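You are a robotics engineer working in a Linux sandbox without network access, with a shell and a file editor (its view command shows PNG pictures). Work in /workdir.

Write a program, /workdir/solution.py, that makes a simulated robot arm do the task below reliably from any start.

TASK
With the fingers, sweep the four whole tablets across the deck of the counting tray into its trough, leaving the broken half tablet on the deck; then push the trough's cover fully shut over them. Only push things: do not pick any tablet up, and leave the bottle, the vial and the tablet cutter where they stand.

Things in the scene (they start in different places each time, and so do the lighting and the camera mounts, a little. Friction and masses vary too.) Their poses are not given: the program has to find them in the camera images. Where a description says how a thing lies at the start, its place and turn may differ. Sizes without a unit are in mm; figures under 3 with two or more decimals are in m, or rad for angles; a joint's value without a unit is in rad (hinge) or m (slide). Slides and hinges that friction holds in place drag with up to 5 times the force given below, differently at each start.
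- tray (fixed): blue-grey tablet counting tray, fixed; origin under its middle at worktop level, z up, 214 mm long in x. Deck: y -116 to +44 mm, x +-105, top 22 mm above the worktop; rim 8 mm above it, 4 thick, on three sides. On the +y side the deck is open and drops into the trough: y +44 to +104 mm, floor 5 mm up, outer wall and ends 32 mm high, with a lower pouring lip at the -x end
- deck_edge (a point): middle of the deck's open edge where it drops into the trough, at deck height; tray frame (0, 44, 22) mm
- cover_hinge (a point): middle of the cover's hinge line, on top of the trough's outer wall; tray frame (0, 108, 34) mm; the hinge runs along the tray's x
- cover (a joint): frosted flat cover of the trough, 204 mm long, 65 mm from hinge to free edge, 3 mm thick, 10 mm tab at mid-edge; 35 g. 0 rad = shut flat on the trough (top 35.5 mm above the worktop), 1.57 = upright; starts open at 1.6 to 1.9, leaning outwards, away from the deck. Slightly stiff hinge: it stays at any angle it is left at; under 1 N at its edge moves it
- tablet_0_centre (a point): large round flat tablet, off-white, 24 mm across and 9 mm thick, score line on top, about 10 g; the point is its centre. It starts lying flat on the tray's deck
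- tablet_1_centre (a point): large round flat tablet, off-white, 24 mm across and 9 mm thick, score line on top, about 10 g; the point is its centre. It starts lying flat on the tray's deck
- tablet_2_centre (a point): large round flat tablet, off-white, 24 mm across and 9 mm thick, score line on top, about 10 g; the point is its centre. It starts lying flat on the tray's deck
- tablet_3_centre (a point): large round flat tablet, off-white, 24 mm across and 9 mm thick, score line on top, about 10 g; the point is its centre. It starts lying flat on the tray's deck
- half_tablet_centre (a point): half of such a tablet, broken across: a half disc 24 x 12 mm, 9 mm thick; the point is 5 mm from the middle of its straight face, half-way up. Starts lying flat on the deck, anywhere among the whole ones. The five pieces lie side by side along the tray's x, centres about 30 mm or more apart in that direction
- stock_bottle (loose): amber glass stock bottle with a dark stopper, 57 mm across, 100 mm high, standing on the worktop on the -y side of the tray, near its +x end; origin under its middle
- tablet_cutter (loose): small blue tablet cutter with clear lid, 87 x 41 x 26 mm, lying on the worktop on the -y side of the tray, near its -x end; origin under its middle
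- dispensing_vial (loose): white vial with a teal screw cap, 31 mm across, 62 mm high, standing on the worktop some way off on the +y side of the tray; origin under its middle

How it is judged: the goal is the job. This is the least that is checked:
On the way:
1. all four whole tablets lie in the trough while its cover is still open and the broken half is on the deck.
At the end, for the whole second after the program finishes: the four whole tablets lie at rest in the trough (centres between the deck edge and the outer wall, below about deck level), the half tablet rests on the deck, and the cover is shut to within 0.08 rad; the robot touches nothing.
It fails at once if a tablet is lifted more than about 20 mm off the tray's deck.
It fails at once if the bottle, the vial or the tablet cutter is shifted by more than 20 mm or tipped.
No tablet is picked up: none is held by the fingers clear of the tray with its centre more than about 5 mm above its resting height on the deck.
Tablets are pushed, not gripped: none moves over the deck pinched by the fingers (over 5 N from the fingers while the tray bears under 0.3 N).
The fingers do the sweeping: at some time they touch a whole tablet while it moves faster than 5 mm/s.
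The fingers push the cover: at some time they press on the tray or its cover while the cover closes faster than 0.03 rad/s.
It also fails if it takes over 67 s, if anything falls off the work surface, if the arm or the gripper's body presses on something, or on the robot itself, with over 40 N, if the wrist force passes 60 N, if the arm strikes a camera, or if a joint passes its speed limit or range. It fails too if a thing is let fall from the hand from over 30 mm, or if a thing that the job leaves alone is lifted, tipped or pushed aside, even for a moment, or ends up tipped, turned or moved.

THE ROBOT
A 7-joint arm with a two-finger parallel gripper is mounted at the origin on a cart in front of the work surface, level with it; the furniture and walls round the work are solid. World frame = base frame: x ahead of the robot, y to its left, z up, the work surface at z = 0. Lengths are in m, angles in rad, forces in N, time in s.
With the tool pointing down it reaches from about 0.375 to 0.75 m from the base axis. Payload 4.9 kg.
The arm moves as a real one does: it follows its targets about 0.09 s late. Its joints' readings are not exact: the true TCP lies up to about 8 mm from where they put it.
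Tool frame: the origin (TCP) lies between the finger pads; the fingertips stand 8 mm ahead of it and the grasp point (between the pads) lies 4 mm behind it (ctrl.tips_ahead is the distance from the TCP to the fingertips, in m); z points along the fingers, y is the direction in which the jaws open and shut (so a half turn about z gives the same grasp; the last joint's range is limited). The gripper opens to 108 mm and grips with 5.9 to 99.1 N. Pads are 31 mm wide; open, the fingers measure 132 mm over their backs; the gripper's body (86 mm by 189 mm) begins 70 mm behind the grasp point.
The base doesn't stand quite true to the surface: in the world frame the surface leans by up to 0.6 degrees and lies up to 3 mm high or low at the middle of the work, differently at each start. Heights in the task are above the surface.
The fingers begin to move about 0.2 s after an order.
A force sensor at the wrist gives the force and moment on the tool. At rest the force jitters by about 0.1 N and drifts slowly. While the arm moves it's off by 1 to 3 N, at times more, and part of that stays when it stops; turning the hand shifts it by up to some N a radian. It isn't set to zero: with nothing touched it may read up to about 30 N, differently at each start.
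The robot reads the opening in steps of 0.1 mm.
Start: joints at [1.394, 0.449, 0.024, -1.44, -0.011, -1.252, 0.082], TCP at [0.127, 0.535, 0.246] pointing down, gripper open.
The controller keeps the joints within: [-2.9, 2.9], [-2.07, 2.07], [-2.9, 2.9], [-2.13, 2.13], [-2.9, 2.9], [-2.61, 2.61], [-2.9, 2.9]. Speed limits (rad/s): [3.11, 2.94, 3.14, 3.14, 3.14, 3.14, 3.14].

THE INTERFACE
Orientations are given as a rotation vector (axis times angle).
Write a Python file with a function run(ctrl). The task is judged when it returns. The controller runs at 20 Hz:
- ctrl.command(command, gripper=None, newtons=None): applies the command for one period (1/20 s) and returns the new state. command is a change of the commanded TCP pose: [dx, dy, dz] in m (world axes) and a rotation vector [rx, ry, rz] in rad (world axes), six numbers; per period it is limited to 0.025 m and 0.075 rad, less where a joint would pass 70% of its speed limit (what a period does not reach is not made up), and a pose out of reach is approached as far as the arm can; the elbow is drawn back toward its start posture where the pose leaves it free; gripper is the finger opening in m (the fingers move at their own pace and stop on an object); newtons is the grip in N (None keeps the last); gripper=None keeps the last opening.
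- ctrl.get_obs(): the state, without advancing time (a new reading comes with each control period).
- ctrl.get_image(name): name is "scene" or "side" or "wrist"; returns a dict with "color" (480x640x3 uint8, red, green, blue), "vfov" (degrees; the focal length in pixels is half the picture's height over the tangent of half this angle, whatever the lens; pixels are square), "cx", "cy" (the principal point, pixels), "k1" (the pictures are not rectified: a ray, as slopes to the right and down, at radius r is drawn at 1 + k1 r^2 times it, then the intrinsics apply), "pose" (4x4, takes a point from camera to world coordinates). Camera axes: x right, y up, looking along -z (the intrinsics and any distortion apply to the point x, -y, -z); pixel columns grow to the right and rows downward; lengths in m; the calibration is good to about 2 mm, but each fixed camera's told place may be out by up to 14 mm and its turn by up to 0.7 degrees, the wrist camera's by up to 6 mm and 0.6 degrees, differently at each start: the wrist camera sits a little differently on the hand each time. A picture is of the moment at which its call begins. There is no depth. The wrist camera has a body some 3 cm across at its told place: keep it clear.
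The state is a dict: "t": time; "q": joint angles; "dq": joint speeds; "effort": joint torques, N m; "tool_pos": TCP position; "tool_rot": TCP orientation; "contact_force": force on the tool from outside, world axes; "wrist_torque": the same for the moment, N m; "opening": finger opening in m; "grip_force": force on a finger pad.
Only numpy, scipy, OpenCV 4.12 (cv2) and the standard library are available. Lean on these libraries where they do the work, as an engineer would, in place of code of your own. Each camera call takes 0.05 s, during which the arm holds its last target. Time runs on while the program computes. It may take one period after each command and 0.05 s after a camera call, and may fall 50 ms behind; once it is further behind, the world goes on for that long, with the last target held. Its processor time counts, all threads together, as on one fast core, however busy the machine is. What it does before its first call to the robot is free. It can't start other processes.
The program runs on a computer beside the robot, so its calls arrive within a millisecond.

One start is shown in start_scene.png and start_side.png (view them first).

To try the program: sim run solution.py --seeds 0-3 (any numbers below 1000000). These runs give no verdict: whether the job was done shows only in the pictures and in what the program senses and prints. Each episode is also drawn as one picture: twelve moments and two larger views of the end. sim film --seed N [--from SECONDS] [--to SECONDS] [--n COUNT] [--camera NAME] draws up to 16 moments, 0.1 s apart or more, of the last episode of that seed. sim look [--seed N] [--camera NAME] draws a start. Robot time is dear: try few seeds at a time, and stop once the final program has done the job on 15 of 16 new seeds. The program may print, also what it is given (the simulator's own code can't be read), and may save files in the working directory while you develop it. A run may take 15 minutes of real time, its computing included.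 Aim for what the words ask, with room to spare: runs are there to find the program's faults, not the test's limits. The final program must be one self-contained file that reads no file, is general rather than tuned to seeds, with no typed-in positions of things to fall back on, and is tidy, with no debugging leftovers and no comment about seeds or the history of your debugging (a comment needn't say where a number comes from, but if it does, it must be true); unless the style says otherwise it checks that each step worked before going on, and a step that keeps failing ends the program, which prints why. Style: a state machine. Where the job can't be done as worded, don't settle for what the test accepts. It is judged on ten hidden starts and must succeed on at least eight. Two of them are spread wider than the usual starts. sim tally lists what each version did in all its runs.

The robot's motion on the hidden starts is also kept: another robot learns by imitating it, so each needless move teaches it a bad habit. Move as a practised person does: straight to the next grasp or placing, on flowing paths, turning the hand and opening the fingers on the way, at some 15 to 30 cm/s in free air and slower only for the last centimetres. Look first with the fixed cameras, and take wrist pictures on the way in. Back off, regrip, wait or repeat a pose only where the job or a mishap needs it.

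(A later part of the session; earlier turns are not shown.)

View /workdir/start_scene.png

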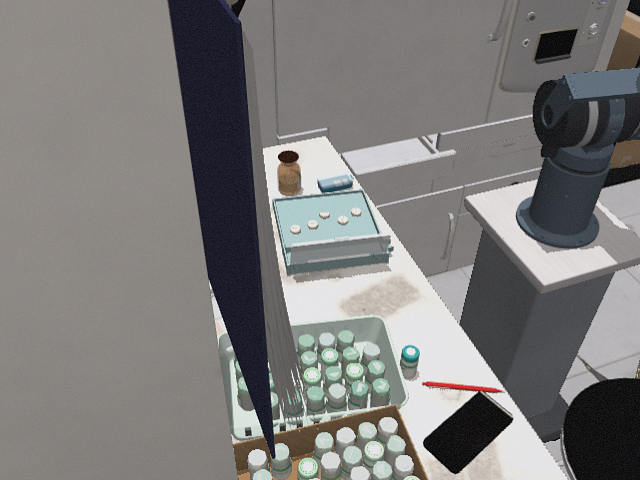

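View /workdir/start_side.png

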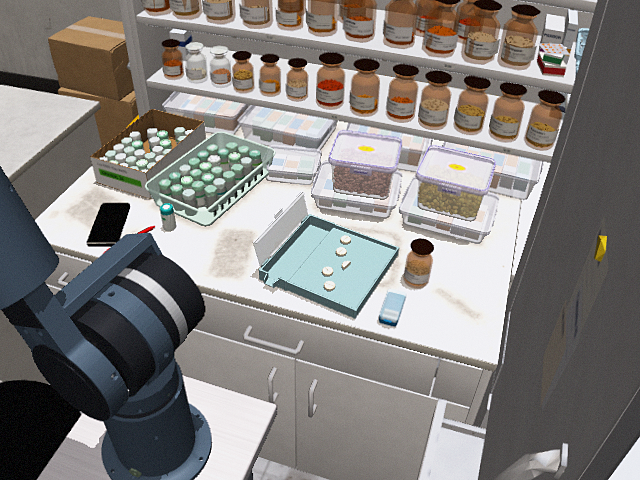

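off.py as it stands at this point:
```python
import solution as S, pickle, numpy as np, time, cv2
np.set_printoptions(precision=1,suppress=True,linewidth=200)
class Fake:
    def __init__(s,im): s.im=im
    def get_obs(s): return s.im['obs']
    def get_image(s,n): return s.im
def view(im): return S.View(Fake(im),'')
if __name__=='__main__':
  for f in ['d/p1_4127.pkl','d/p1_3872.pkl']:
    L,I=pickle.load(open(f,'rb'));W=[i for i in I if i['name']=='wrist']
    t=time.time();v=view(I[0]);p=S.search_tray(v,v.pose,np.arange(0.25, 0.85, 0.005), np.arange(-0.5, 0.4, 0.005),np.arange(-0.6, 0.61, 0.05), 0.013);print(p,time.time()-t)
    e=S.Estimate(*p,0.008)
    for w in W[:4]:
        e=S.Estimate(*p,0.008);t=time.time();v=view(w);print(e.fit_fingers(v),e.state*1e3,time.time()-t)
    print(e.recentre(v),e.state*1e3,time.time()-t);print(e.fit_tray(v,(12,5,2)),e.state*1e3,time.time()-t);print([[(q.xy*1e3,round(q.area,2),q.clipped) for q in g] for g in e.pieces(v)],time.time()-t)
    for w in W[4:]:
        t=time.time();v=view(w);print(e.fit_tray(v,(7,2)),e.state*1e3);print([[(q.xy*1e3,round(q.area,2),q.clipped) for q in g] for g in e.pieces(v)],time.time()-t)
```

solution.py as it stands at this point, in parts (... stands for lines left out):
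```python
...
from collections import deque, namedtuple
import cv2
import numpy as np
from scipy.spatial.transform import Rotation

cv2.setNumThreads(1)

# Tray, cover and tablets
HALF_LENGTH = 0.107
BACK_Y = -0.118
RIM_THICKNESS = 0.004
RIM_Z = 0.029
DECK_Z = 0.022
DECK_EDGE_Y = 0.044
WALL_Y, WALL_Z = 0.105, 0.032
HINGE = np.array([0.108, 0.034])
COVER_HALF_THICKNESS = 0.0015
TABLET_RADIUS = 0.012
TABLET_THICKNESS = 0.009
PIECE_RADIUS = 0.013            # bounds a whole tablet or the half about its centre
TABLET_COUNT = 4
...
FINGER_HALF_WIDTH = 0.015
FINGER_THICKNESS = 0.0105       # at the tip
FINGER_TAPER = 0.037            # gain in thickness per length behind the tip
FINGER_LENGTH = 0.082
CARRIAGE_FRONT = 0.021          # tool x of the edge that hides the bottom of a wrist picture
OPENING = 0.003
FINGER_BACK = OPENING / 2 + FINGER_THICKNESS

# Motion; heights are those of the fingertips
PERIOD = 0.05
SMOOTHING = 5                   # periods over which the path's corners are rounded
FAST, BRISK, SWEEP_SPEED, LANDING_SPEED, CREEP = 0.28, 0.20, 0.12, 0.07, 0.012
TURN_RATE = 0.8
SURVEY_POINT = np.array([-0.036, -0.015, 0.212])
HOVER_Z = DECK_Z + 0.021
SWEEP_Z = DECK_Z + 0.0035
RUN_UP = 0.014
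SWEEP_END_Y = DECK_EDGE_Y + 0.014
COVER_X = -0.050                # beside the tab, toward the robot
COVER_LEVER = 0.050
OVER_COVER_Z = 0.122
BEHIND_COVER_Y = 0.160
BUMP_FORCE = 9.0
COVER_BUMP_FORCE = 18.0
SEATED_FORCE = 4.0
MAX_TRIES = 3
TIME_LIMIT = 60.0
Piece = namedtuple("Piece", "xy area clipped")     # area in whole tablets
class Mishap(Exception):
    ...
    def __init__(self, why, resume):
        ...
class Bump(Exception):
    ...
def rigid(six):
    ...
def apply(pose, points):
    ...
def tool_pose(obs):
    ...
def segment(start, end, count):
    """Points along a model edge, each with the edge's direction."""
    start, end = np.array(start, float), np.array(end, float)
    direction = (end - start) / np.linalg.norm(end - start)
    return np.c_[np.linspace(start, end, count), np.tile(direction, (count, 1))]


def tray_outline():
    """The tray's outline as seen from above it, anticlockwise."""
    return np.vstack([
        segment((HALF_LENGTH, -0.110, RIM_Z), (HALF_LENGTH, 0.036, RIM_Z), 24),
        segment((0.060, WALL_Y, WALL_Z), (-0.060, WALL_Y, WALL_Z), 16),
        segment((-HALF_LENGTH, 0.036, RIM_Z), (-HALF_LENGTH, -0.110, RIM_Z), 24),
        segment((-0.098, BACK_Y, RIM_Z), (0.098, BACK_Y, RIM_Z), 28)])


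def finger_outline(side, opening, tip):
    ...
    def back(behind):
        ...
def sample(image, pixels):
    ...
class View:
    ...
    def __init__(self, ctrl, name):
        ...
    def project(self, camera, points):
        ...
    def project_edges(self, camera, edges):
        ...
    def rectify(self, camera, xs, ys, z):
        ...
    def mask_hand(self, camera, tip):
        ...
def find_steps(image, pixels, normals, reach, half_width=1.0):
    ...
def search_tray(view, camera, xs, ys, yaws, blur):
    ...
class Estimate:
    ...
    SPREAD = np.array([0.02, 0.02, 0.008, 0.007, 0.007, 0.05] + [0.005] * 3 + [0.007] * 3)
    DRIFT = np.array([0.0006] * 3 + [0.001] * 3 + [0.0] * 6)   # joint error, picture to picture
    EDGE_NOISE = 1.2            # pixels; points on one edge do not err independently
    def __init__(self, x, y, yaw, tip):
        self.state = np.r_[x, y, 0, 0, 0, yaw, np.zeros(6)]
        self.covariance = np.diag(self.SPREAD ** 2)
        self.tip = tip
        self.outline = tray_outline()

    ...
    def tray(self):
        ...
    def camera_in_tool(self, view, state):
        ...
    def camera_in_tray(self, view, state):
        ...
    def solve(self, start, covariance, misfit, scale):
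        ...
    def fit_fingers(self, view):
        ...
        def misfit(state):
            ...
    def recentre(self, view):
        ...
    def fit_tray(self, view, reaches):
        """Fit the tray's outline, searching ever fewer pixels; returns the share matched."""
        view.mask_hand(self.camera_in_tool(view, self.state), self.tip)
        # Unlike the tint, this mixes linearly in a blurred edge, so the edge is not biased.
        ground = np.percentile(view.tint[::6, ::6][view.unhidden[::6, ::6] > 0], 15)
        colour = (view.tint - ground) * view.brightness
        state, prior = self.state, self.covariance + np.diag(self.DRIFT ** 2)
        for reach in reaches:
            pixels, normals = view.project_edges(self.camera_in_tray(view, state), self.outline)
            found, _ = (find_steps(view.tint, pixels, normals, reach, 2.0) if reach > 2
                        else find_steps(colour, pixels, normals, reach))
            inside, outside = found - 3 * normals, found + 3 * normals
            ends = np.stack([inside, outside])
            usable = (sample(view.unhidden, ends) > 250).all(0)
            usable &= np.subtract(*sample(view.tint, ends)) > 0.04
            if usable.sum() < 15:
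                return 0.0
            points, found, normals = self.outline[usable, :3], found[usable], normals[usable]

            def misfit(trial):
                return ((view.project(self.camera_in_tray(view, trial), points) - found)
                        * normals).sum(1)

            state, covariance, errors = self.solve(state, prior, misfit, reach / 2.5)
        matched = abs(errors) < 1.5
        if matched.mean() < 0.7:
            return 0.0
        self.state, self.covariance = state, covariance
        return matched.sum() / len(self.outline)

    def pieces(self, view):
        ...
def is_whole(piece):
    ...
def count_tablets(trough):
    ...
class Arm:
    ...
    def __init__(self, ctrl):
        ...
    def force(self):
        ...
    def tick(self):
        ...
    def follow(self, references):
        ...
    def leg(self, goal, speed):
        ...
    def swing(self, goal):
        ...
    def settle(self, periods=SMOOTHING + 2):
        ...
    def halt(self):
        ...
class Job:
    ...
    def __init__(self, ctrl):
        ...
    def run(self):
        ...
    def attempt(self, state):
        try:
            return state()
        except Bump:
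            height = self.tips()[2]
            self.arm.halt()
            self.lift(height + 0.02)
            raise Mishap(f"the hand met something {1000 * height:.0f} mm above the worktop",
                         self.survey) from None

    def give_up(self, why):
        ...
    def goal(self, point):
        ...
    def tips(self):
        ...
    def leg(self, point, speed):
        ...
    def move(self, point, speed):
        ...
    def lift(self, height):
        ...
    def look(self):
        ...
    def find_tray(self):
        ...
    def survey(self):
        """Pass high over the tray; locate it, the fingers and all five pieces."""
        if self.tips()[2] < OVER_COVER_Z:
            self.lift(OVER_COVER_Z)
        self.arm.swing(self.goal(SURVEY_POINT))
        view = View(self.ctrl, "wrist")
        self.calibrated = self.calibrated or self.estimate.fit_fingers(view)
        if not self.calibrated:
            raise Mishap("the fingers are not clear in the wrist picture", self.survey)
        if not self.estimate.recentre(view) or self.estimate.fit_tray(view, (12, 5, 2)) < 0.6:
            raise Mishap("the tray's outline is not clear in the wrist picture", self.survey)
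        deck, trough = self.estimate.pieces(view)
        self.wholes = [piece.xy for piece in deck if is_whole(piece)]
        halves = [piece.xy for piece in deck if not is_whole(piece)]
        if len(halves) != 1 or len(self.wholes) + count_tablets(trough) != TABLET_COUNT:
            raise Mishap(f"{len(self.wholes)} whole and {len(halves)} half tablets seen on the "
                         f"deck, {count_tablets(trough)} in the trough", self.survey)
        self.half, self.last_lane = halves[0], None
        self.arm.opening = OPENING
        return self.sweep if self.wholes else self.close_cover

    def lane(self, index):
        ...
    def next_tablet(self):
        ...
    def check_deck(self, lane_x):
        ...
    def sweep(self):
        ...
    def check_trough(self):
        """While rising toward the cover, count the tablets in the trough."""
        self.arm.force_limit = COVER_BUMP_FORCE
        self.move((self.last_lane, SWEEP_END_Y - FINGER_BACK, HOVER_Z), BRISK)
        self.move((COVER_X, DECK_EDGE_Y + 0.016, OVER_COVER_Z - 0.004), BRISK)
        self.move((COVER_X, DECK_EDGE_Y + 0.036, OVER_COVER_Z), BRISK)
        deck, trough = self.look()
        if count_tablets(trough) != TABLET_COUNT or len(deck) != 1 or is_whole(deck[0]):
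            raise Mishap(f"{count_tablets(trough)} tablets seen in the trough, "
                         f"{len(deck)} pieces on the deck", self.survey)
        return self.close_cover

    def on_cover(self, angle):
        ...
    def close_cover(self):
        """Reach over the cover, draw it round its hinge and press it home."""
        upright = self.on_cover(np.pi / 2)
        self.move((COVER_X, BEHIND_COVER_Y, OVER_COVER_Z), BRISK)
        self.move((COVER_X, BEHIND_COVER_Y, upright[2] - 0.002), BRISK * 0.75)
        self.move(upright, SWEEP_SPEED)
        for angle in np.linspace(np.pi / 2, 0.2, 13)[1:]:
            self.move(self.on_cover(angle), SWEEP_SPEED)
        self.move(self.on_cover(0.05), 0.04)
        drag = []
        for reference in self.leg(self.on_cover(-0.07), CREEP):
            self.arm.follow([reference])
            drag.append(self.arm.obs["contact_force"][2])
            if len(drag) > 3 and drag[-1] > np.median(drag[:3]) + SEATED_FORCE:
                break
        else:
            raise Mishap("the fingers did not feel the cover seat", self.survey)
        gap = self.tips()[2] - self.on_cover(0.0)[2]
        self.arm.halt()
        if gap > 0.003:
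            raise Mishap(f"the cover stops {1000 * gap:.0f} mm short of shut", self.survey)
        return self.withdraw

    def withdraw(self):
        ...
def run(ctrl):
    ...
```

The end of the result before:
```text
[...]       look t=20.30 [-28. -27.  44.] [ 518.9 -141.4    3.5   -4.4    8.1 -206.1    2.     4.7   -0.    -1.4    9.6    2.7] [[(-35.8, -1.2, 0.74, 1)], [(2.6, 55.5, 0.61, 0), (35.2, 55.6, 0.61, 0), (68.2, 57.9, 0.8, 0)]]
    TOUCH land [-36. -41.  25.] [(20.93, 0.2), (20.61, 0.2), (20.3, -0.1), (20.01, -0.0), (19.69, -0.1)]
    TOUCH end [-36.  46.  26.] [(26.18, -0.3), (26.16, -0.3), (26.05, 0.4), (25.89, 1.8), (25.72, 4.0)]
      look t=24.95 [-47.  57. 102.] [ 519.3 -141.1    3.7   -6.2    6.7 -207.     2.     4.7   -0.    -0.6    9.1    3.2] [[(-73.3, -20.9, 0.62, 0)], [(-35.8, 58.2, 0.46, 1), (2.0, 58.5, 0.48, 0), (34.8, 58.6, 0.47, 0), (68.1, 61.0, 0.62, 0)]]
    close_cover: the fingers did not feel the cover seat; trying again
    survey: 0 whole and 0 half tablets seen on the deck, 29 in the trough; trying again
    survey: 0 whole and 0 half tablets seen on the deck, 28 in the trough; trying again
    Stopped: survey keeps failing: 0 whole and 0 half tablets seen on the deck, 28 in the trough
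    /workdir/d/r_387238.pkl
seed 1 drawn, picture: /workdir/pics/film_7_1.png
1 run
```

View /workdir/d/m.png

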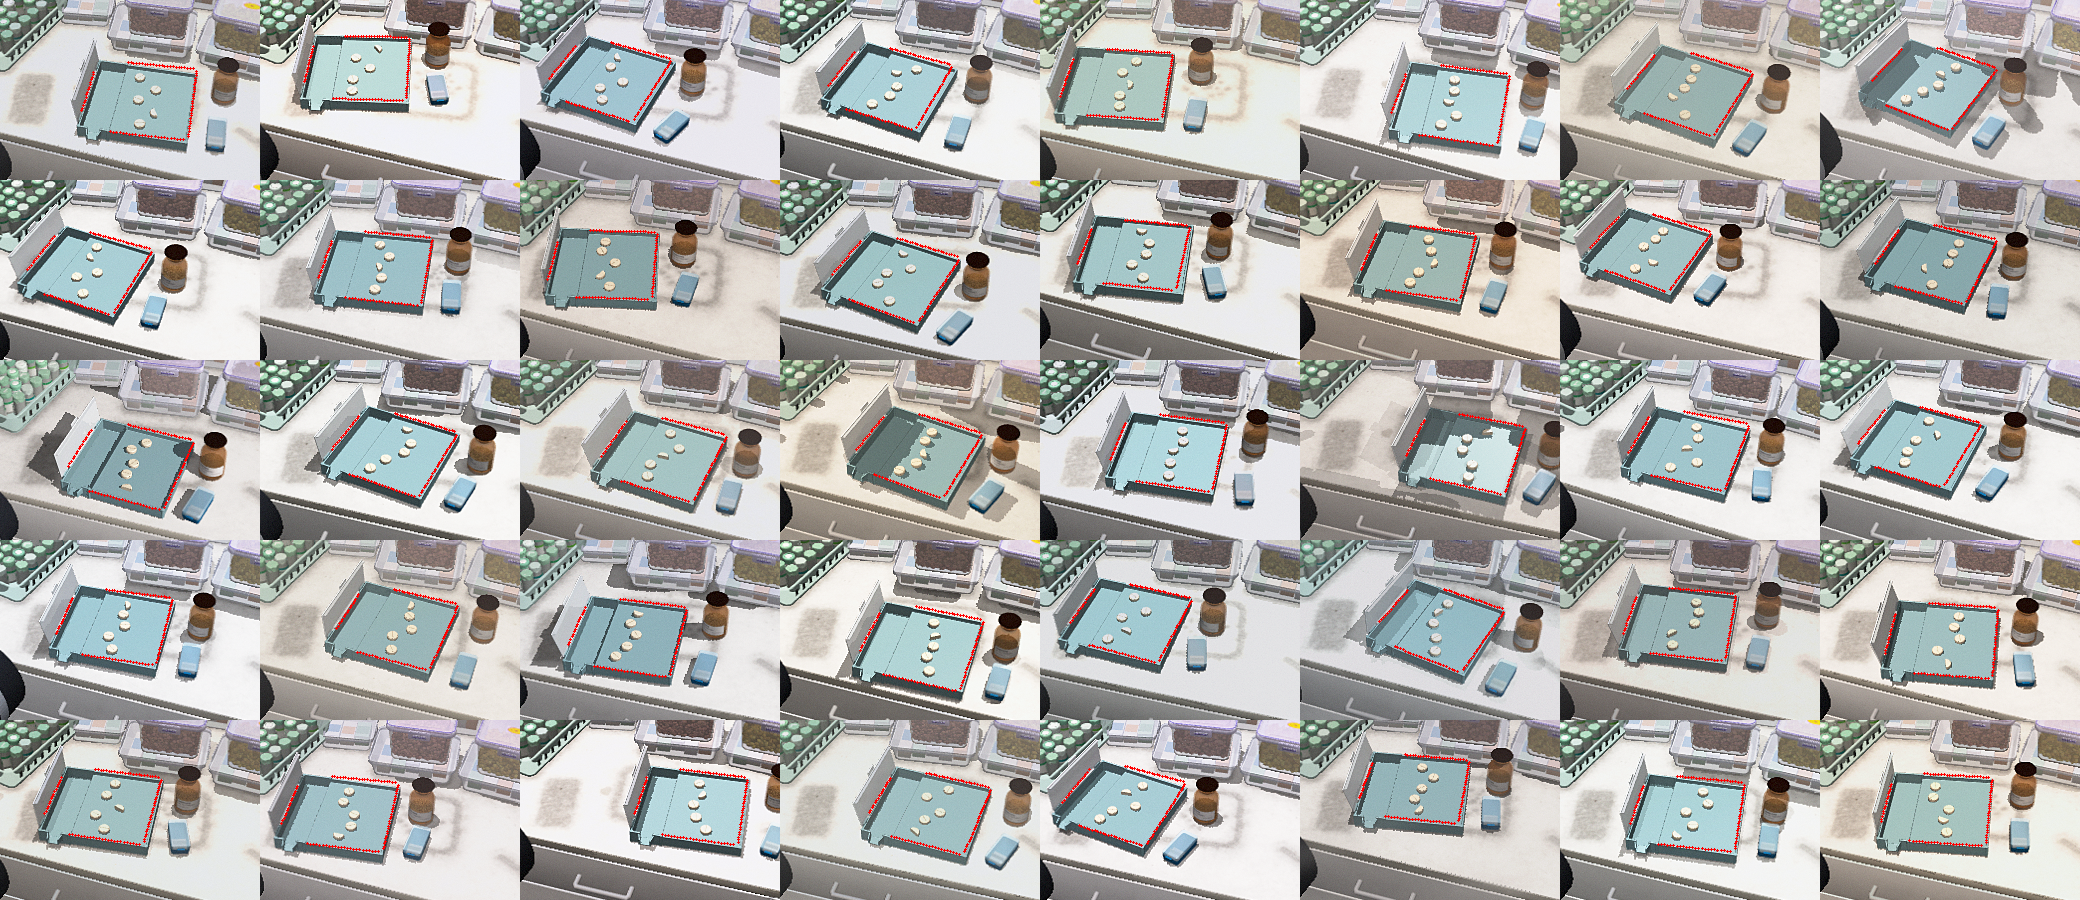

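```bash
cd /workdir; cat > show.py <<'E'
from off import *
import sys
L,I=pickle.load(open(sys.argv[1],'rb'));W=[i for i in I if i['name']=='wrist'];out=[]
for k,w in enumerate(W):
    v=view(w);e=S.Estimate(0,0,0,.008);e.state=(W[k+1]['state'][0] if k+1<len(W) else L[-1][2])
    c=(255*(w['color'][...,::-1]/255.)**.7).astype('u1');v.mask_hand(e.camera_in_tool(v,e.state),.008)
    for u in v.project(e.camera_in_tray(v,e.state),e.outline[:,:3]): cv2.circle(c,tuple(u.round().astype(int)),1,(0,0,255),-1)
    cv2.drawContours(c,cv2.findContours(v.unhidden,0,1)[0],-1,(0,255,255),1)
    cv2.putText(c,'%.2f %s'%(w['obs']['t'],w['tag']),(5,370),0,.6,(255,255,255));out.append(c[:380])
while len(out)%3: out.append(out[0]*0)
cv2.imwrite('d/m.png',np.vstack([np.hstack(out[i:i+3]) for i in range(0,len(out),3)]))
E
python3 show.py d/r_387238.pkl
```

View /workdir/d/m.png

View /workdir/pics/film_7_1.png

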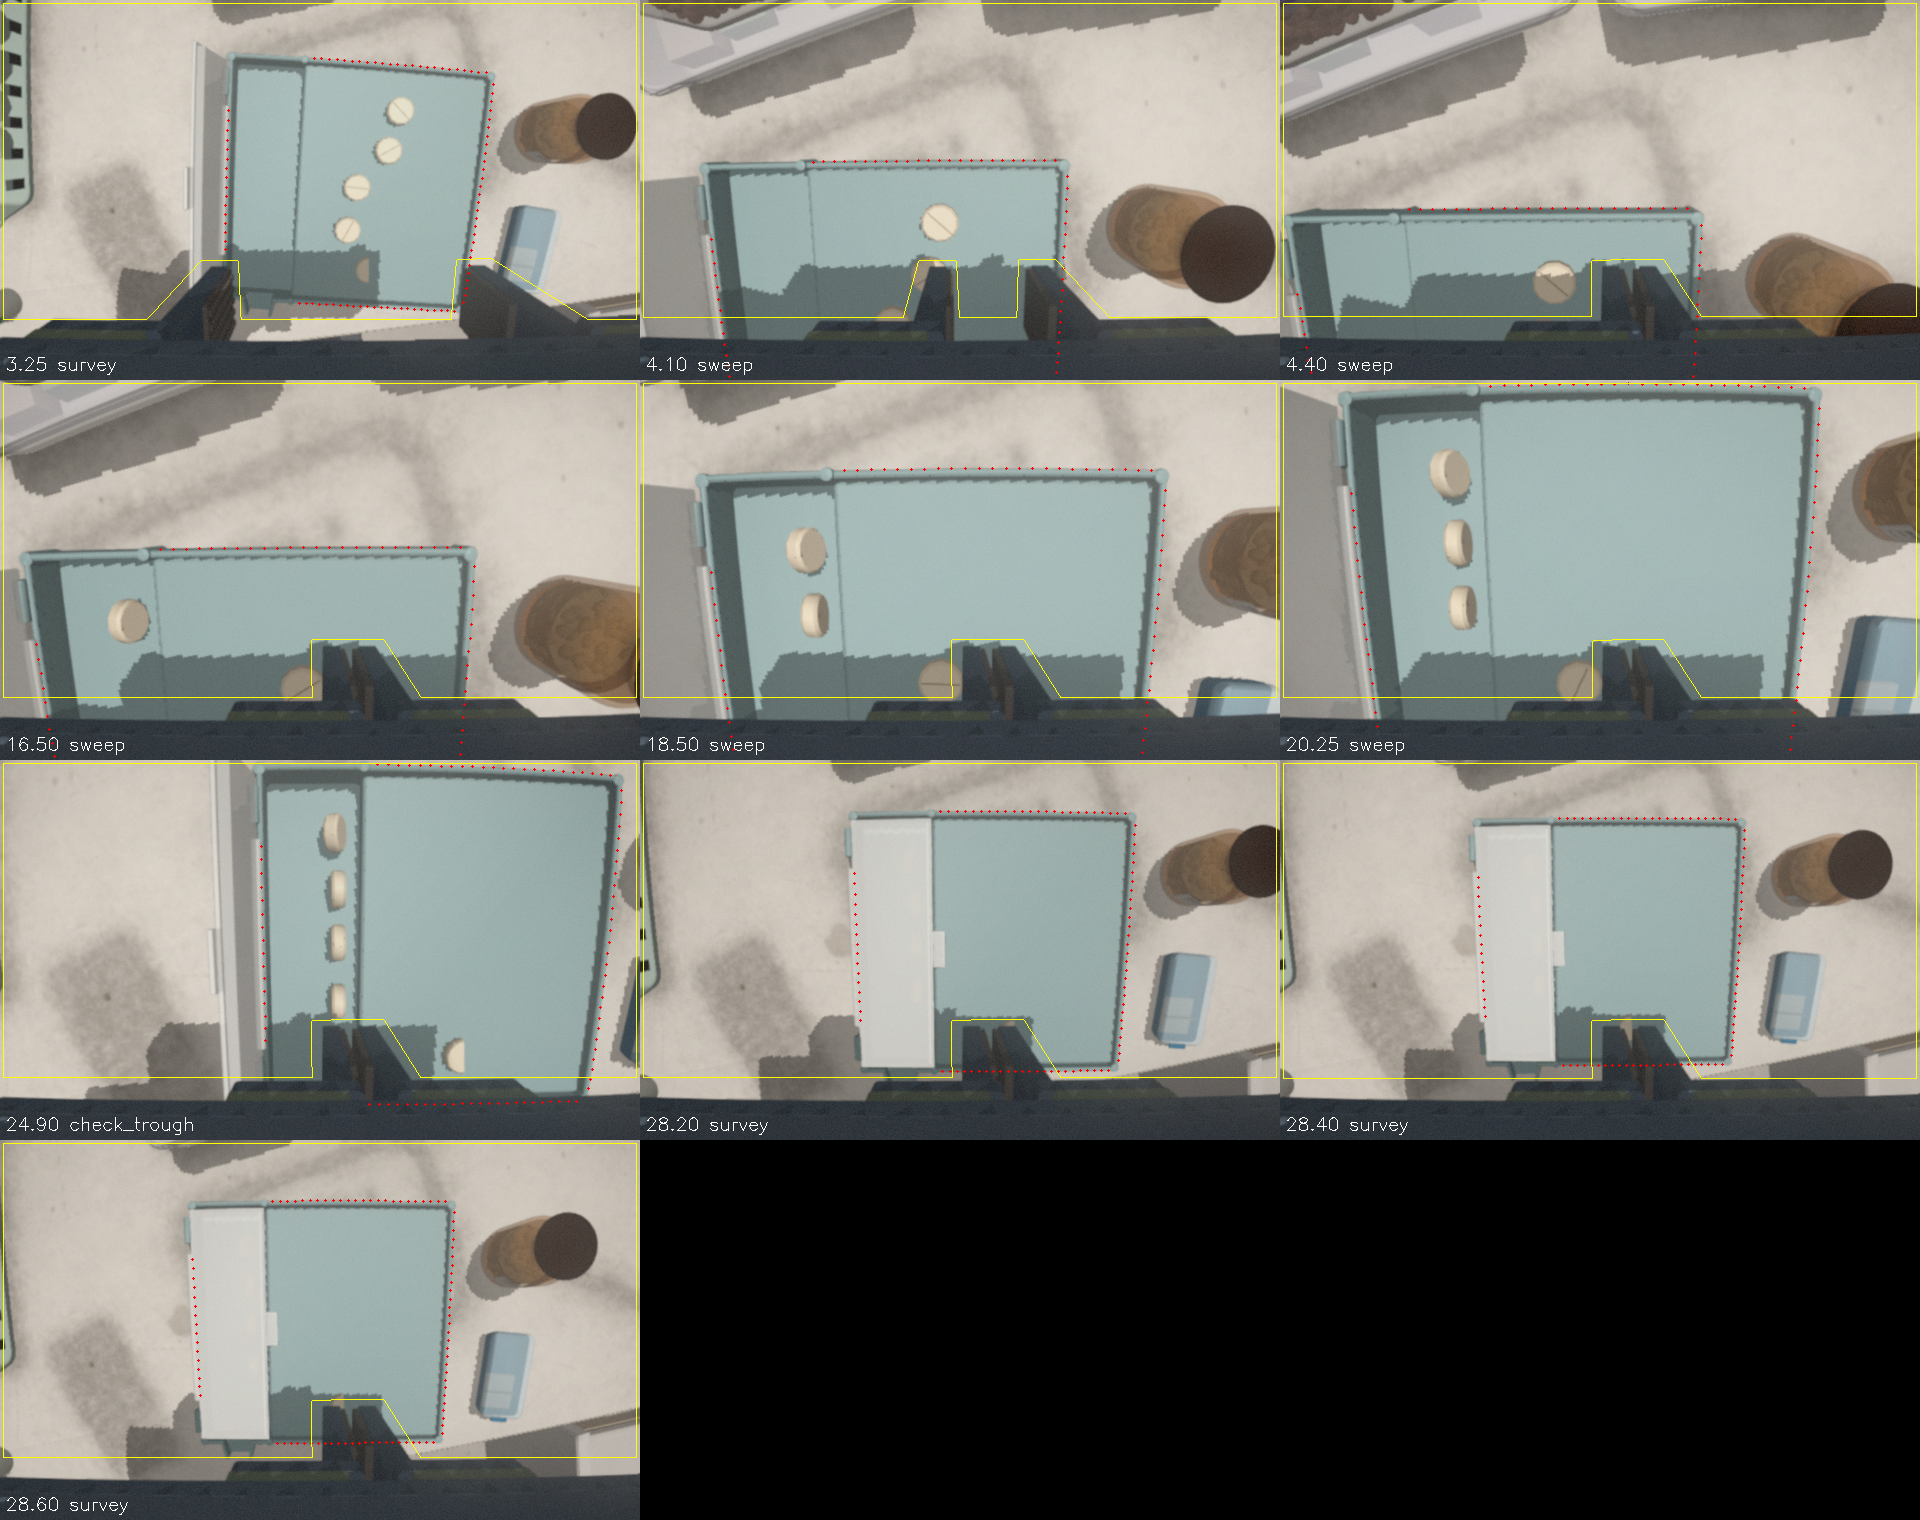

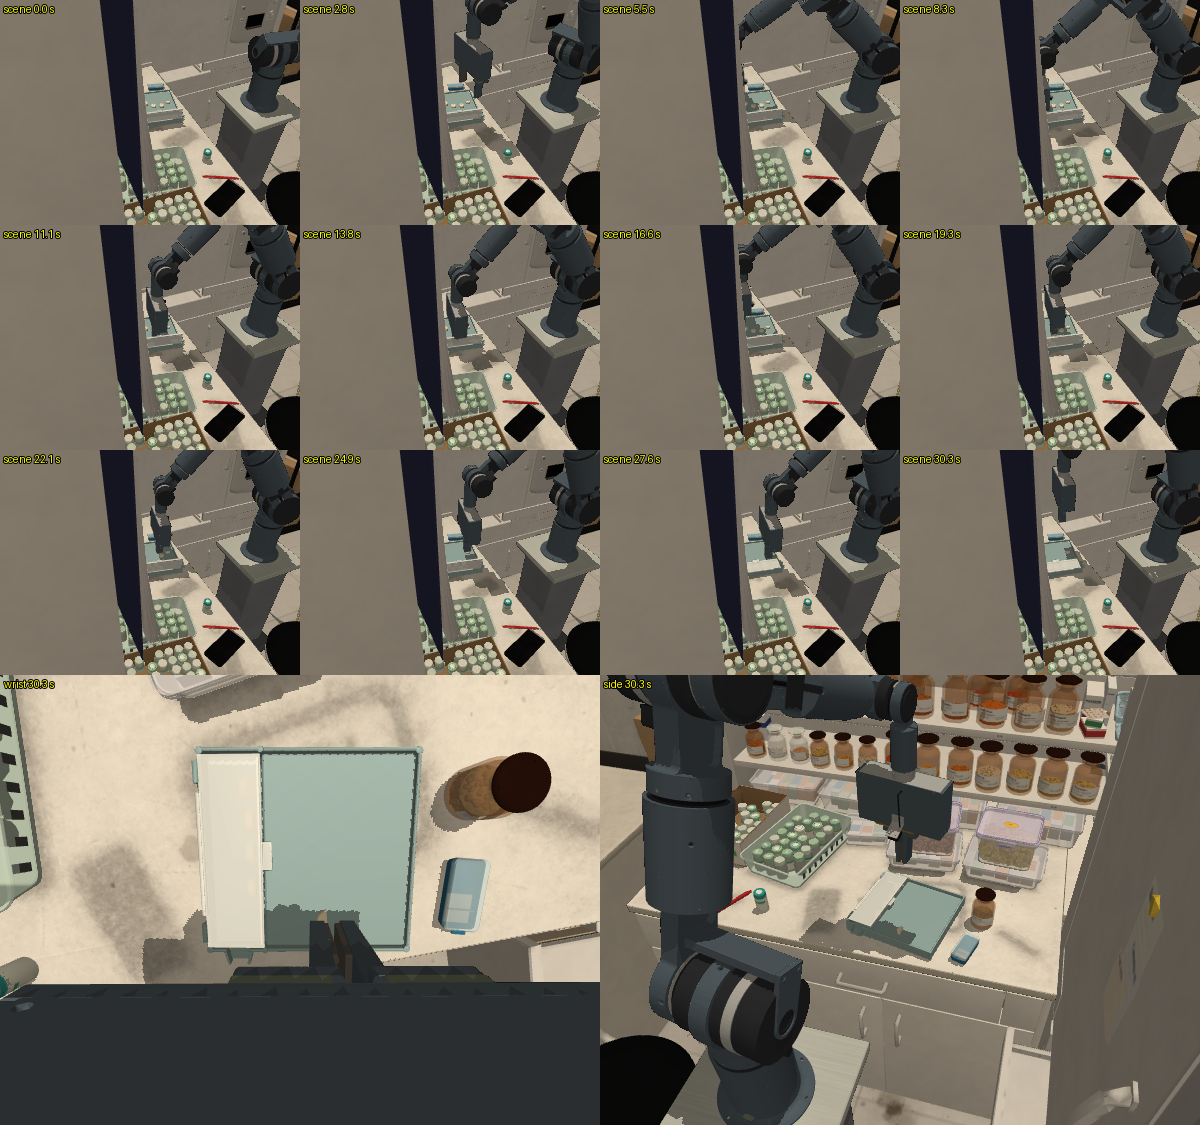

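```bash
cd /workdir; cat > bundle.py <<'E'
from off import *
from scipy.optimize import least_squares
import sys
np.set_printoptions(precision=2)
def outline(g,cam):
    hl,by,wy,wz,hb=g
    o=S.tray_outline()[:,:3].copy()
    o[:24,0]=hl;o[40:64,0]=-hl;o[64:,1]=by;o[24:40,1]=wy;o[24:40,2]=wz
    if cam[0]>0.109: o[:24,2]=0;o[:24,0]=hb
    return o
K=np.repeat([0,1,2,3],[24,16,24,28])
runs=[]
for f in sys.argv[1:]:
    L,I=pickle.load(open(f,'rb'));W=[i for i in I if i['name']=='wrist']
    if 'p1' in f:
        W=W[3:];st=np.array([534,-40.2,6.3,0,-4,-203.1,2.7,-1.1,1.5,-4,1,3.6])/1e3;fs=st
    else: W=W[:7];st=W[-1]['state'][0].copy();fs=W[1]['state'][0]
    runs.append(([view(w) for w in W],st,fs))
e=S.Estimate(0,0,0,.008)
x=np.r_[.107,-.118,.105,.032,.107,np.concatenate([r[1] for r in runs])];x0=x.copy()
sig=np.r_[[.01]*5,np.tile([.02,.02,.02,.007,.007,.05,1e-4,1e-4,1e-4,.007,.007,.007],len(runs))]
for reach in(6,2,2):
    M=[]
    for k,(V,_,_) in enumerate(runs):
        st=x[5+12*k:17+12*k]
        for v in V:
            v.mask_hand(e.camera_in_tool(v,st),.008);C=e.camera_in_tray(v,st);o=np.c_[outline(x[:5],C[:3,3]),e.outline[:,3:]]
            px,n=v.project_edges(C,o);gr=np.percentile(v.tint[::6,::6][v.unhidden[::6,::6]>0],15)
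            f,_=S.find_steps(v.tint,px,n,reach,2) if reach>2 else S.find_steps((v.tint-gr)*v.brightness,px,n,reach)
            en=np.stack([f-3*n,f+3*n]);ok=(S.sample(v.unhidden,en)>250).all(0)&(np.subtract(*S.sample(v.tint,en))>.04)
            M.append((k,v,ok,f,n,C[:3,3]))
    def res(x): return [((v.project(e.camera_in_tray(v,x[5+12*k:17+12*k]),outline(x[:5],c))-f)*n).sum(1)[ok] for k,v,ok,f,n,c in M]
    x=least_squares(lambda x:np.r_[np.concatenate(res(x)),(x-x0)/sig],x,loss='soft_l1',f_scale=1,x_scale=sig).x;print(x[:5]*1e3)
print(x[5:].reshape(-1,12)*1e3, gr)
for r,(k,v,ok,f,n,c) in zip(res(x),M): print(k,(c*1e3).round(),[(int(j),int((K[ok]==j).sum()),float(np.median(r[K[ok]==j]).round(2))) for j in np.unique(K[ok])])
E
python3 bundle.py d/p1_4127.pkl d/r_387238.pkl; python3 bundle.py d/r_387238.pkl | head -4
python3 -c "
from off import *
L,I=pickle.load(open('d/r_387238.pkl','rb'));W=[i for i in I if i['name']=='wrist']
cv2.imwrite('d/m.png',np.hstack([cv2.resize(W[4]['color'][60:260,40:240,::-1],None,fx=5,fy=5,interpolation=2),cv2.resize(W[4]['color'][60:260,400:600,::-1],None,fx=5,fy=5,interpolation=2)]))
F0=L[0][0]['contact_force']
for o,s,st,tag in L:
    if tag=='close_cover': print(round(o['t'],2),(S.apply(np.linalg.inv(S.rigid(st[:6])),o['tool_pos']-[0,0,.008])*1e3),o['contact_force']-F0)
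"
```

View /workdir/d/m.png

```text
[ 108.12 -118.68  105.67   32.3   107.89]
[ 108.46 -118.95  106.02   32.12  107.93]
[ 108.44 -118.9   106.01   32.32  107.9 ]
[[ 535.06  -40.21    3.18    0.5    -2.78 -203.8     2.7    -1.1     1.5    -9.24    2.97    5.22]
 [ 517.71 -141.19    1.43   -2.5     8.8  -204.79    1.99    4.68   -0.02    0.45    2.88    2.36]] -0.063722566
0 [-36.  34. 397.] [(0, 22, -0.02), (1, 16, 0.0), (2, 20, 0.0), (3, 9, -0.11)]
0 [-32.  14. 317.] [(0, 20, 0.03), (1, 11, 0.09), (2, 24, -0.06), (3, 5, 0.02)]
0 [-32.  14. 237.] [(0, 14, -0.07), (2, 21, 0.03)]
0 [-32.  14. 317.] [(0, 15, 0.08), (1, 11, -0.03), (2, 24, -0.02), (3, 5, 0.1)]
1 [ 31.  34. 401.] [(0, 24, 0.08), (1, 16, -0.37), (2, 23, -0.07), (3, 22, -0.01)]
1 [114. -49. 288.] [(0, 24, -0.39), (1, 7, -0.06), (3, 8, -0.19)]
1 [141. -61. 248.] [(0, 24, 0.07), (1, 2, -0.03), (3, 6, -0.25)]
1 [117. -38. 236.] [(0, 24, 0.12), (1, 4, 0.06), (3, 10, 0.14)]
1 [ 79. -15. 236.] [(0, 24, -0.12), (1, 9, 0.1), (3, 15, 0.03)]
1 [ 41. -10. 236.] [(0, 5, 0.4), (1, 13, -0.04), (3, 20, 0.14)]
1 [ 22.  75. 294.] [(0, 16, -0.03), (1, 16, 0.13), (3, 26, -0.1)]
[ 108.19 -118.72  105.68   32.25  107.93]
[ 108.49 -118.95  106.02   32.12  107.95]
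[ 108.5  -118.94  105.97   32.45  107.93]
[[ 517.66 -141.16    1.35   -2.75    8.74 -204.73    1.99    4.68   -0.02    0.4     2.72    2.33]] -0.063722566
25.0 [-47.7  64.1 114.8] [-0.1 -0.5  0.9]
25.05 [-48.5  67.4 117.5] [-1.1 -1.1  0.4]
25.1 [-49.6  72.9 119.6] [-0.7 -1.5  0.8]
25.15 [-49.9  81.1 121.2] [-0.5 -0.5  0.5]
25.2 [-49.9  91.  122.2] [-0.4 -0.3  0.3]
25.25 [-49.9 101.6 122.8] [-0.8 -0.   0.5]
25.3 [-49.9 112.1 123. ] [-0.5  0.3  0.4]
25.35 [-50.  122.4 122.9] [-1.   0.2 -0.1]
25.4 [-50.  132.5 122.8] [-0.9  0.4  0.7]
25.45 [-50.  142.  122.1] [-0.7  0.5  0.5]
25.5 [-50.1 149.9 120.3] [-0.8  1.   0.3]
25.55 [-49.8 155.8 116.8] [-0.4  0.9  0.3]
25.6 [-49.2 159.5 111.7] [-0.4  1.3  1.1]
25.65 [-49.1 160.8 104.8] [-0.6  1.2  0.2]
25.7 [-49.6 160.1  97.3] [-0.   0.5 -0.9]
25.75 [-50.3 158.3  90.7] [-0.6  0.9 -1.4]
25.8 [-50.8 155.4  85.9] [-1.1  1.  -1.3]
25.85 [-51.  151.2  83.1] [-0.2  1.2 -0.9]
25.9 [-50.8 145.5  82.2] [-0.4  1.1 -1. ]
25.95 [-50.5 138.8  82.4] [-0.5  0.5  0.2]
26.0 [-50.1 132.   83.1] [-1.1  1.6  0.5]
26.05 [-49.9 125.7  83.9] [-1.1  1.6  1.3]
26.1 [-49.8 119.6  84.1] [-0.8  1.9 -0.2]
26.15 [-49.8 113.9  83.7] [-1.8  1.6 -0.5]
26.2 [-49.7 108.4  82.8] [-1.3  2.2 -0.6]
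26.25 [-49.5 103.1  81.5] [-1.   1.7 -0.1]
26.3 [-49.4  98.   79.5] [-1.7  1.6  0.7]
26.35 [-49.4  93.   76.7] [-1.6  0.5  1.7]
26.4 [-49.3  88.4  73.3] [-1.6  0.2  2. ]
26.45 [-49.2  84.2  69.2] [-1.3  0.1  2.2]
26.5 [-49.2  80.5  64.8] [-0.6 -0.2  1.6]
26.55 [-49.4  77.2  59.9] [-0.9 -0.9  1.8]
26.6 [-49.5  74.6  55.1] [-0.1 -0.4  1.3]
26.65 [-49.7  72.6  50.6] [ 0.3 -0.8  1.7]
26.7 [-49.8  71.2  46.7] [-0.1 -0.7  1.1]
26.75 [-50.   70.5  43.5] [-0.2 -0.9  1.2]
26.8 [-50.2  70.2  41.2] [-0.6 -1.1  1.5]
26.85 [-50.3  70.1  39.7] [-1.  -0.9  1.5]
26.9 [-50.3  70.1  38.6] [-1.2 -0.7  1.8]
26.95 [-50.3  70.2  37.7] [-1.3 -0.7  1.6]
27.0 [-50.3  70.2  37.1] [-1.4 -0.8  1.6]
27.05 [-50.2  70.3  36.5] [-1.7 -0.5  1.7]
27.1 [-50.1  70.3  36. ] [-1.8 -0.8  1.6]
27.15 [-50.1  70.3  35.4] [-1.7 -1.   1.5]
27.2 [-50.   70.4  34.8] [-1.7 -0.9  1.6]
```

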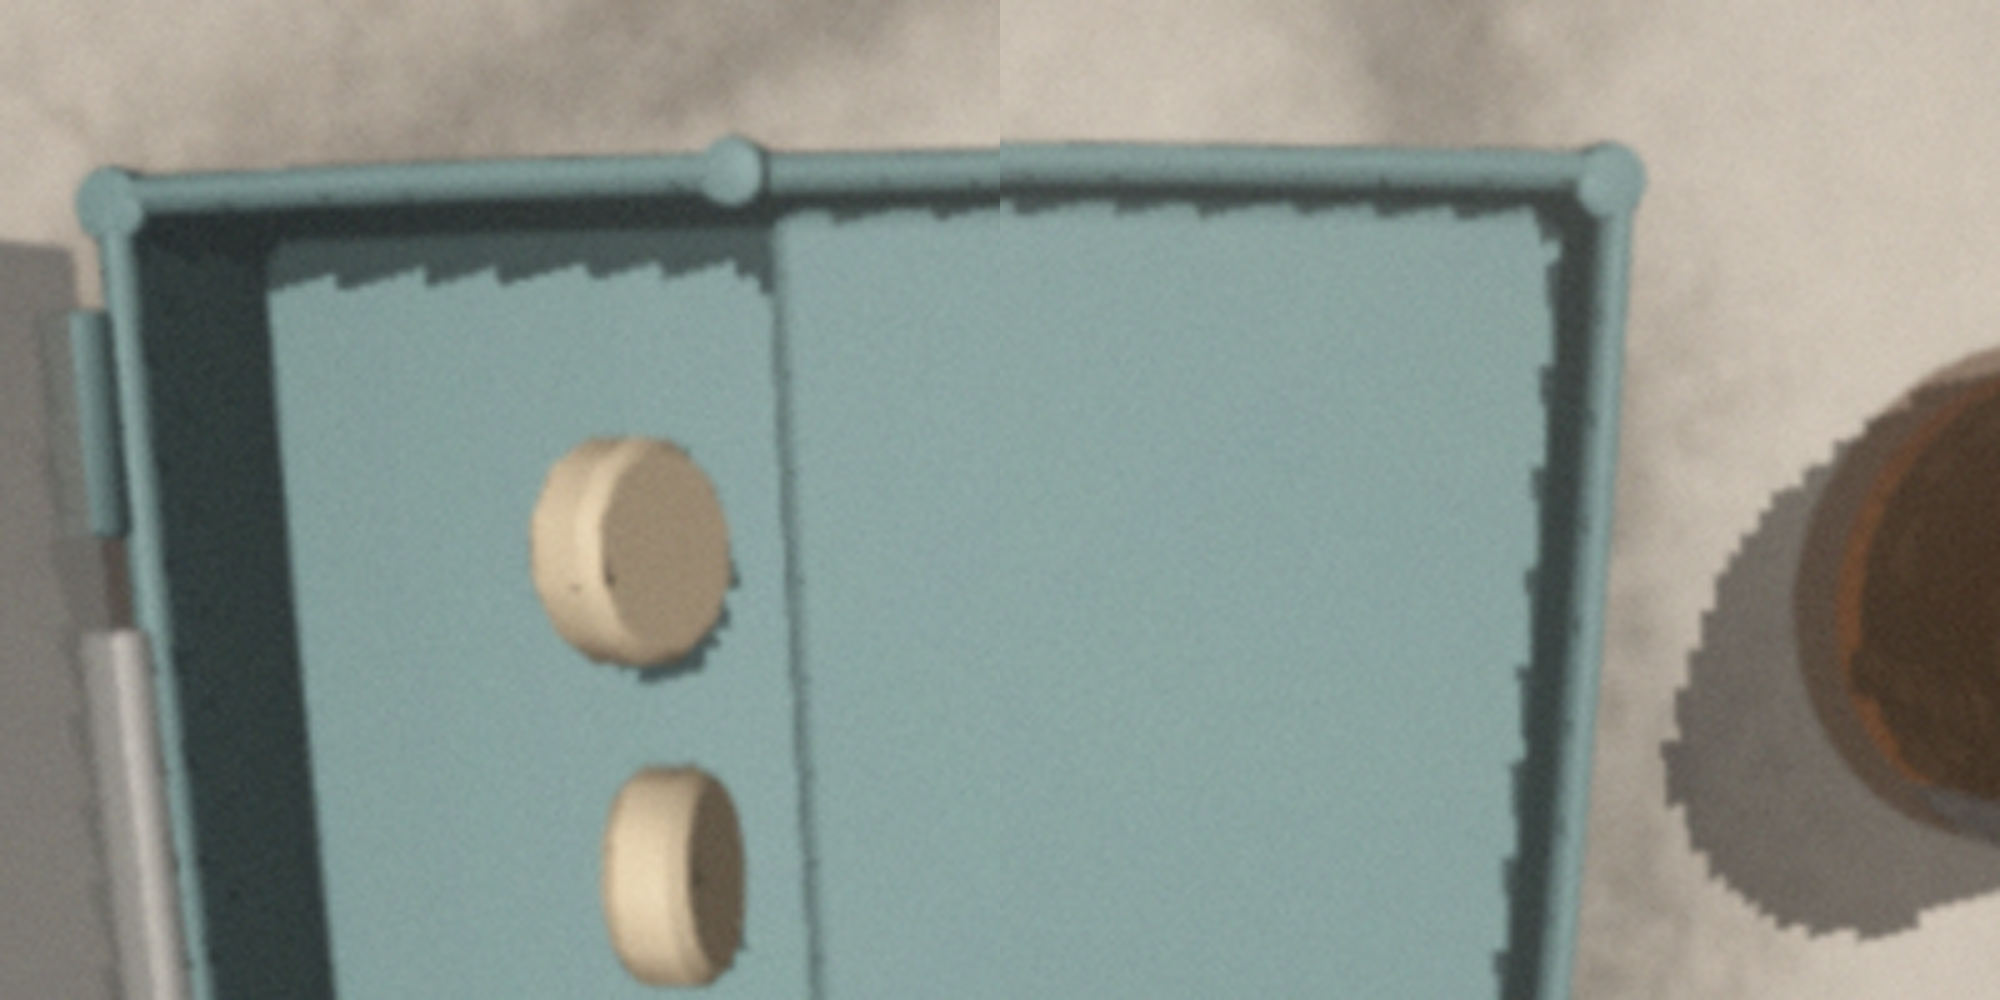

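```bash
cd /workdir; python3 - <<'E'
s=open('solution.py').read()
def rep(a,b):
    global s
    assert s.count(a)==1,a
    s=s.replace(a,b)
rep("""HALF_LENGTH = 0.107
BACK_Y = -0.118
RIM_THICKNESS = 0.004
RIM_Z = 0.029
""","""HALF_LENGTH, BACK_Y, RIM_Z = 0.1084, -0.1189, 0.029     # outline of the rim's rounded top
RIM_THICKNESS = 0.005
""")
rep("WALL_Y, WALL_Z = 0.105, 0.032","WALL_Y, WALL_Z = 0.106, 0.0323                          # outline of the trough's outer wall")
rep("SURVEY_POINT = np.array([-0.036, -0.015, 0.212])","SURVEY_POINT = np.array([-0.052, -0.015, 0.228])")
rep("SWEEP_END_Y = DECK_EDGE_Y + 0.014","SWEEP_END_Y = DECK_EDGE_Y + 0.028   # far enough to lay flat a tablet that lands on its rim")
rep('''def tray_outline():
    """The tray's outline as seen from above it, anticlockwise."""
    return np.vstack([
        segment((HALF_LENGTH, -0.110, RIM_Z), (HALF_LENGTH, 0.036, RIM_Z), 24),
''','''def tray_outline(camera_x):
    """The tray's outline, anticlockwise, for a camera above it or beyond its +x end."""
    x, z = (HALF_LENGTH, RIM_Z) if camera_x < HALF_LENGTH + 0.004 else (HALF_LENGTH - 0.0005, 0)
    return np.vstack([
        segment((x, -0.110, z), (x, 0.036, z), 24),
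''')
rep("        self.outline = tray_outline()\n","")
rep("""        for reach in reaches:
            pixels, normals = view.project_edges(self.camera_in_tray(view, state), self.outline)
""","""        outline = tray_outline(self.camera_in_tray(view, state)[0, 3])
        for reach in reaches:
            pixels, normals = view.project_edges(self.camera_in_tray(view, state), outline)
""")
rep("self.outline[usable, :3]","outline[usable, :3]");rep("len(self.outline)","len(outline)")
rep("""            raise Mishap(f"the hand met something {1000 * height:.0f} mm above the worktop",
                         self.survey) from None""","""            raise Mishap(f"the hand met something {1000 * height:.0f} mm above the worktop",
                         state if state == self.close_cover else self.survey) from None""")
rep("""        upright = self.on_cover(np.pi / 2)
""","""        upright = self.on_cover(np.pi / 2)
        if self.tips()[2] < upright[2]:
            self.lift(OVER_COVER_Z)
""")
rep("self.on_cover(-0.07)","self.on_cover(-0.11)")
rep('feel the cover seat", self.survey','feel the cover seat", self.close_cover')
rep('short of shut", self.survey','short of shut", self.close_cover')
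rep("(COVER_X, DECK_EDGE_Y + 0.016, OVER_COVER_Z - 0.004)","(COVER_X, SWEEP_END_Y - FINGER_BACK, OVER_COVER_Z - 0.004)")
open('solution.py','w').write(s)
E
sed -i 's/e.outline\[/S.tray_outline(e.camera_in_tray(v,e.state)[0,3])[/' show.py
cat > extra_touch.py <<'E'
    def touch(s,label,floor,thr=2.5,speed=0.008):
        s.arm.settle(6); f0=s.arm.obs['contact_force'].copy(); r0=s.arm.reference.copy(); p=s.tips(); lim=s.arm.force_limit; s.arm.force_limit=30; log=[]
        for ref in s.arm.leg(r0-[0,0,p[2]-floor,0],speed):
            s.arm.follow([ref]); f=s.arm.obs['contact_force']-f0; log.append((round(float(s.tips()[2]*1e3),2),round(float(f[2]),1)))
            if f[2]>thr: break
        print('TOUCH',label,(p*1e3).round(1),log[-4:])
        s.arm.halt(); s.arm.follow(s.arm.leg(r0,0.05)); s.arm.settle(4); s.arm.force_limit=lim
    def move(s,point,speed):
        super().move(point,speed)
        if point[2]==SWEEP_Z and speed==LANDING_SPEED and len(s.wholes) in (4,1): s.touch('land',DECK_Z-0.007)
E
. ./mk.sh; mk extra_touch.py; sim run dev.py --seeds 25; sim run dev.py --seeds 5
```

```text
seed 25: ran (16.25 s)
  peaks (forces smoothed over 0.04 s; joint_speed as a share of its limit): {'wrist_N': 13.91, 'joint_speed': 0.16}
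  printed:
      look t=4.35 [ 17. -29.  97.] [ 513.6 -202.1    1.5   -2.3    2.9  -44.6    1.7    4.5    0.1   -3.2   -0.1    5. ] [[(36.1, 0.7, 1.06, 0), (70.7, -36.8, 0.56, 0)], []]
      look t=4.65 [ 34. -37.  53.] [ 513.7 -202.1    1.5   -2.5    2.8  -44.3    1.7    4.5    0.1   -3.2   -0.1    5. ] [[(36.2, 0.7, 1.07, 0), (70.5, -36.6, 0.57, 0)], []]
    TOUCH land [ 34.6 -37.1  25.9] [(22.91, 0.0), (22.54, 0.2), (22.16, 0.1), (21.93, 10.8)]
    sweep: the hand met something 26 mm above the worktop; trying again
    survey: 2 whole and 1 half tablets seen on the deck, 1 in the trough; trying again
      look t=9.10 [-14. -31. 100.] [ 513.4 -202.1    1.4   -2.8    4.5  -44.2    1.7    4.5    0.1   -3.4   -0.3    5. ] [[(-1.3, 0.5, 1.05, 0), (71.1, -36.8, 0.53, 0)], [(38.1, 64.0, 0.66, 0)]]
      look t=9.40 [ -1. -37.  54.] [ 513.4 -202.1    1.4   -3.     4.8  -44.1    1.7    4.5    0.1   -3.4   -0.3    5. ] [[(-1.2, 0.5, 1.07, 0), (71.0, -36.7, 0.53, 0)], [(38.4, 63.3, 0.69, 0)]]
    sweep: the hand met something 26 mm above the worktop; trying again
    survey: 1 whole and 1 half tablets seen on the deck, 2 in the trough; trying again
      look t=12.50 [-40. -56. 100.] [ 513.2 -202.     1.5   -3.8    5.5  -45.     1.7    4.5    0.1   -3.4   -0.7    5.1] [[(-73.6, -31.2, 0.75, 1), (-38.5, -31.3, 1.01, 1), (71.2, -36.6, 0.55, 0)], [(1.0, 59.5, 0.49, 0), (37.2, 63.2, 0.72, 0)]]
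      look t=12.75 [-36. -68.  59.] [ 513.3 -202.     1.5   -3.8    6.1  -44.9    1.7    4.5    0.1   -3.4   -0.6    5.1] [[(-38.6, -31.5, 1.07, 0), (71.2, -36.6, 0.55, 0)], [(1.1, 58.6, 0.57, 0), (37.3, 62.2, 0.78, 0)]]
    Stopped: sweep keeps failing: the hand met something 26 mm above the worktop
    /workdir/d/r_406738.pkl
seed 25 drawn, picture: /workdir/pics/film_8_25.png
1 run
seed 5: ran (4.95 s)
  peaks (forces smoothed over 0.04 s; joint_speed as a share of its limit): {'wrist_N': 1.84, 'joint_speed': 0.15}
  printed:
    survey: the tray's outline is not clear in the wrist picture; trying again
    survey: 2 whole and 0 half tablets seen on the deck, 0 in the trough; trying again
    Stopped: survey keeps failing: 1 whole and 2 half tablets seen on the deck, 0 in the trough
    /workdir/d/r_388357.pkl
seed 5 drawn, picture: /workdir/pics/film_9_5.png
1 run
```

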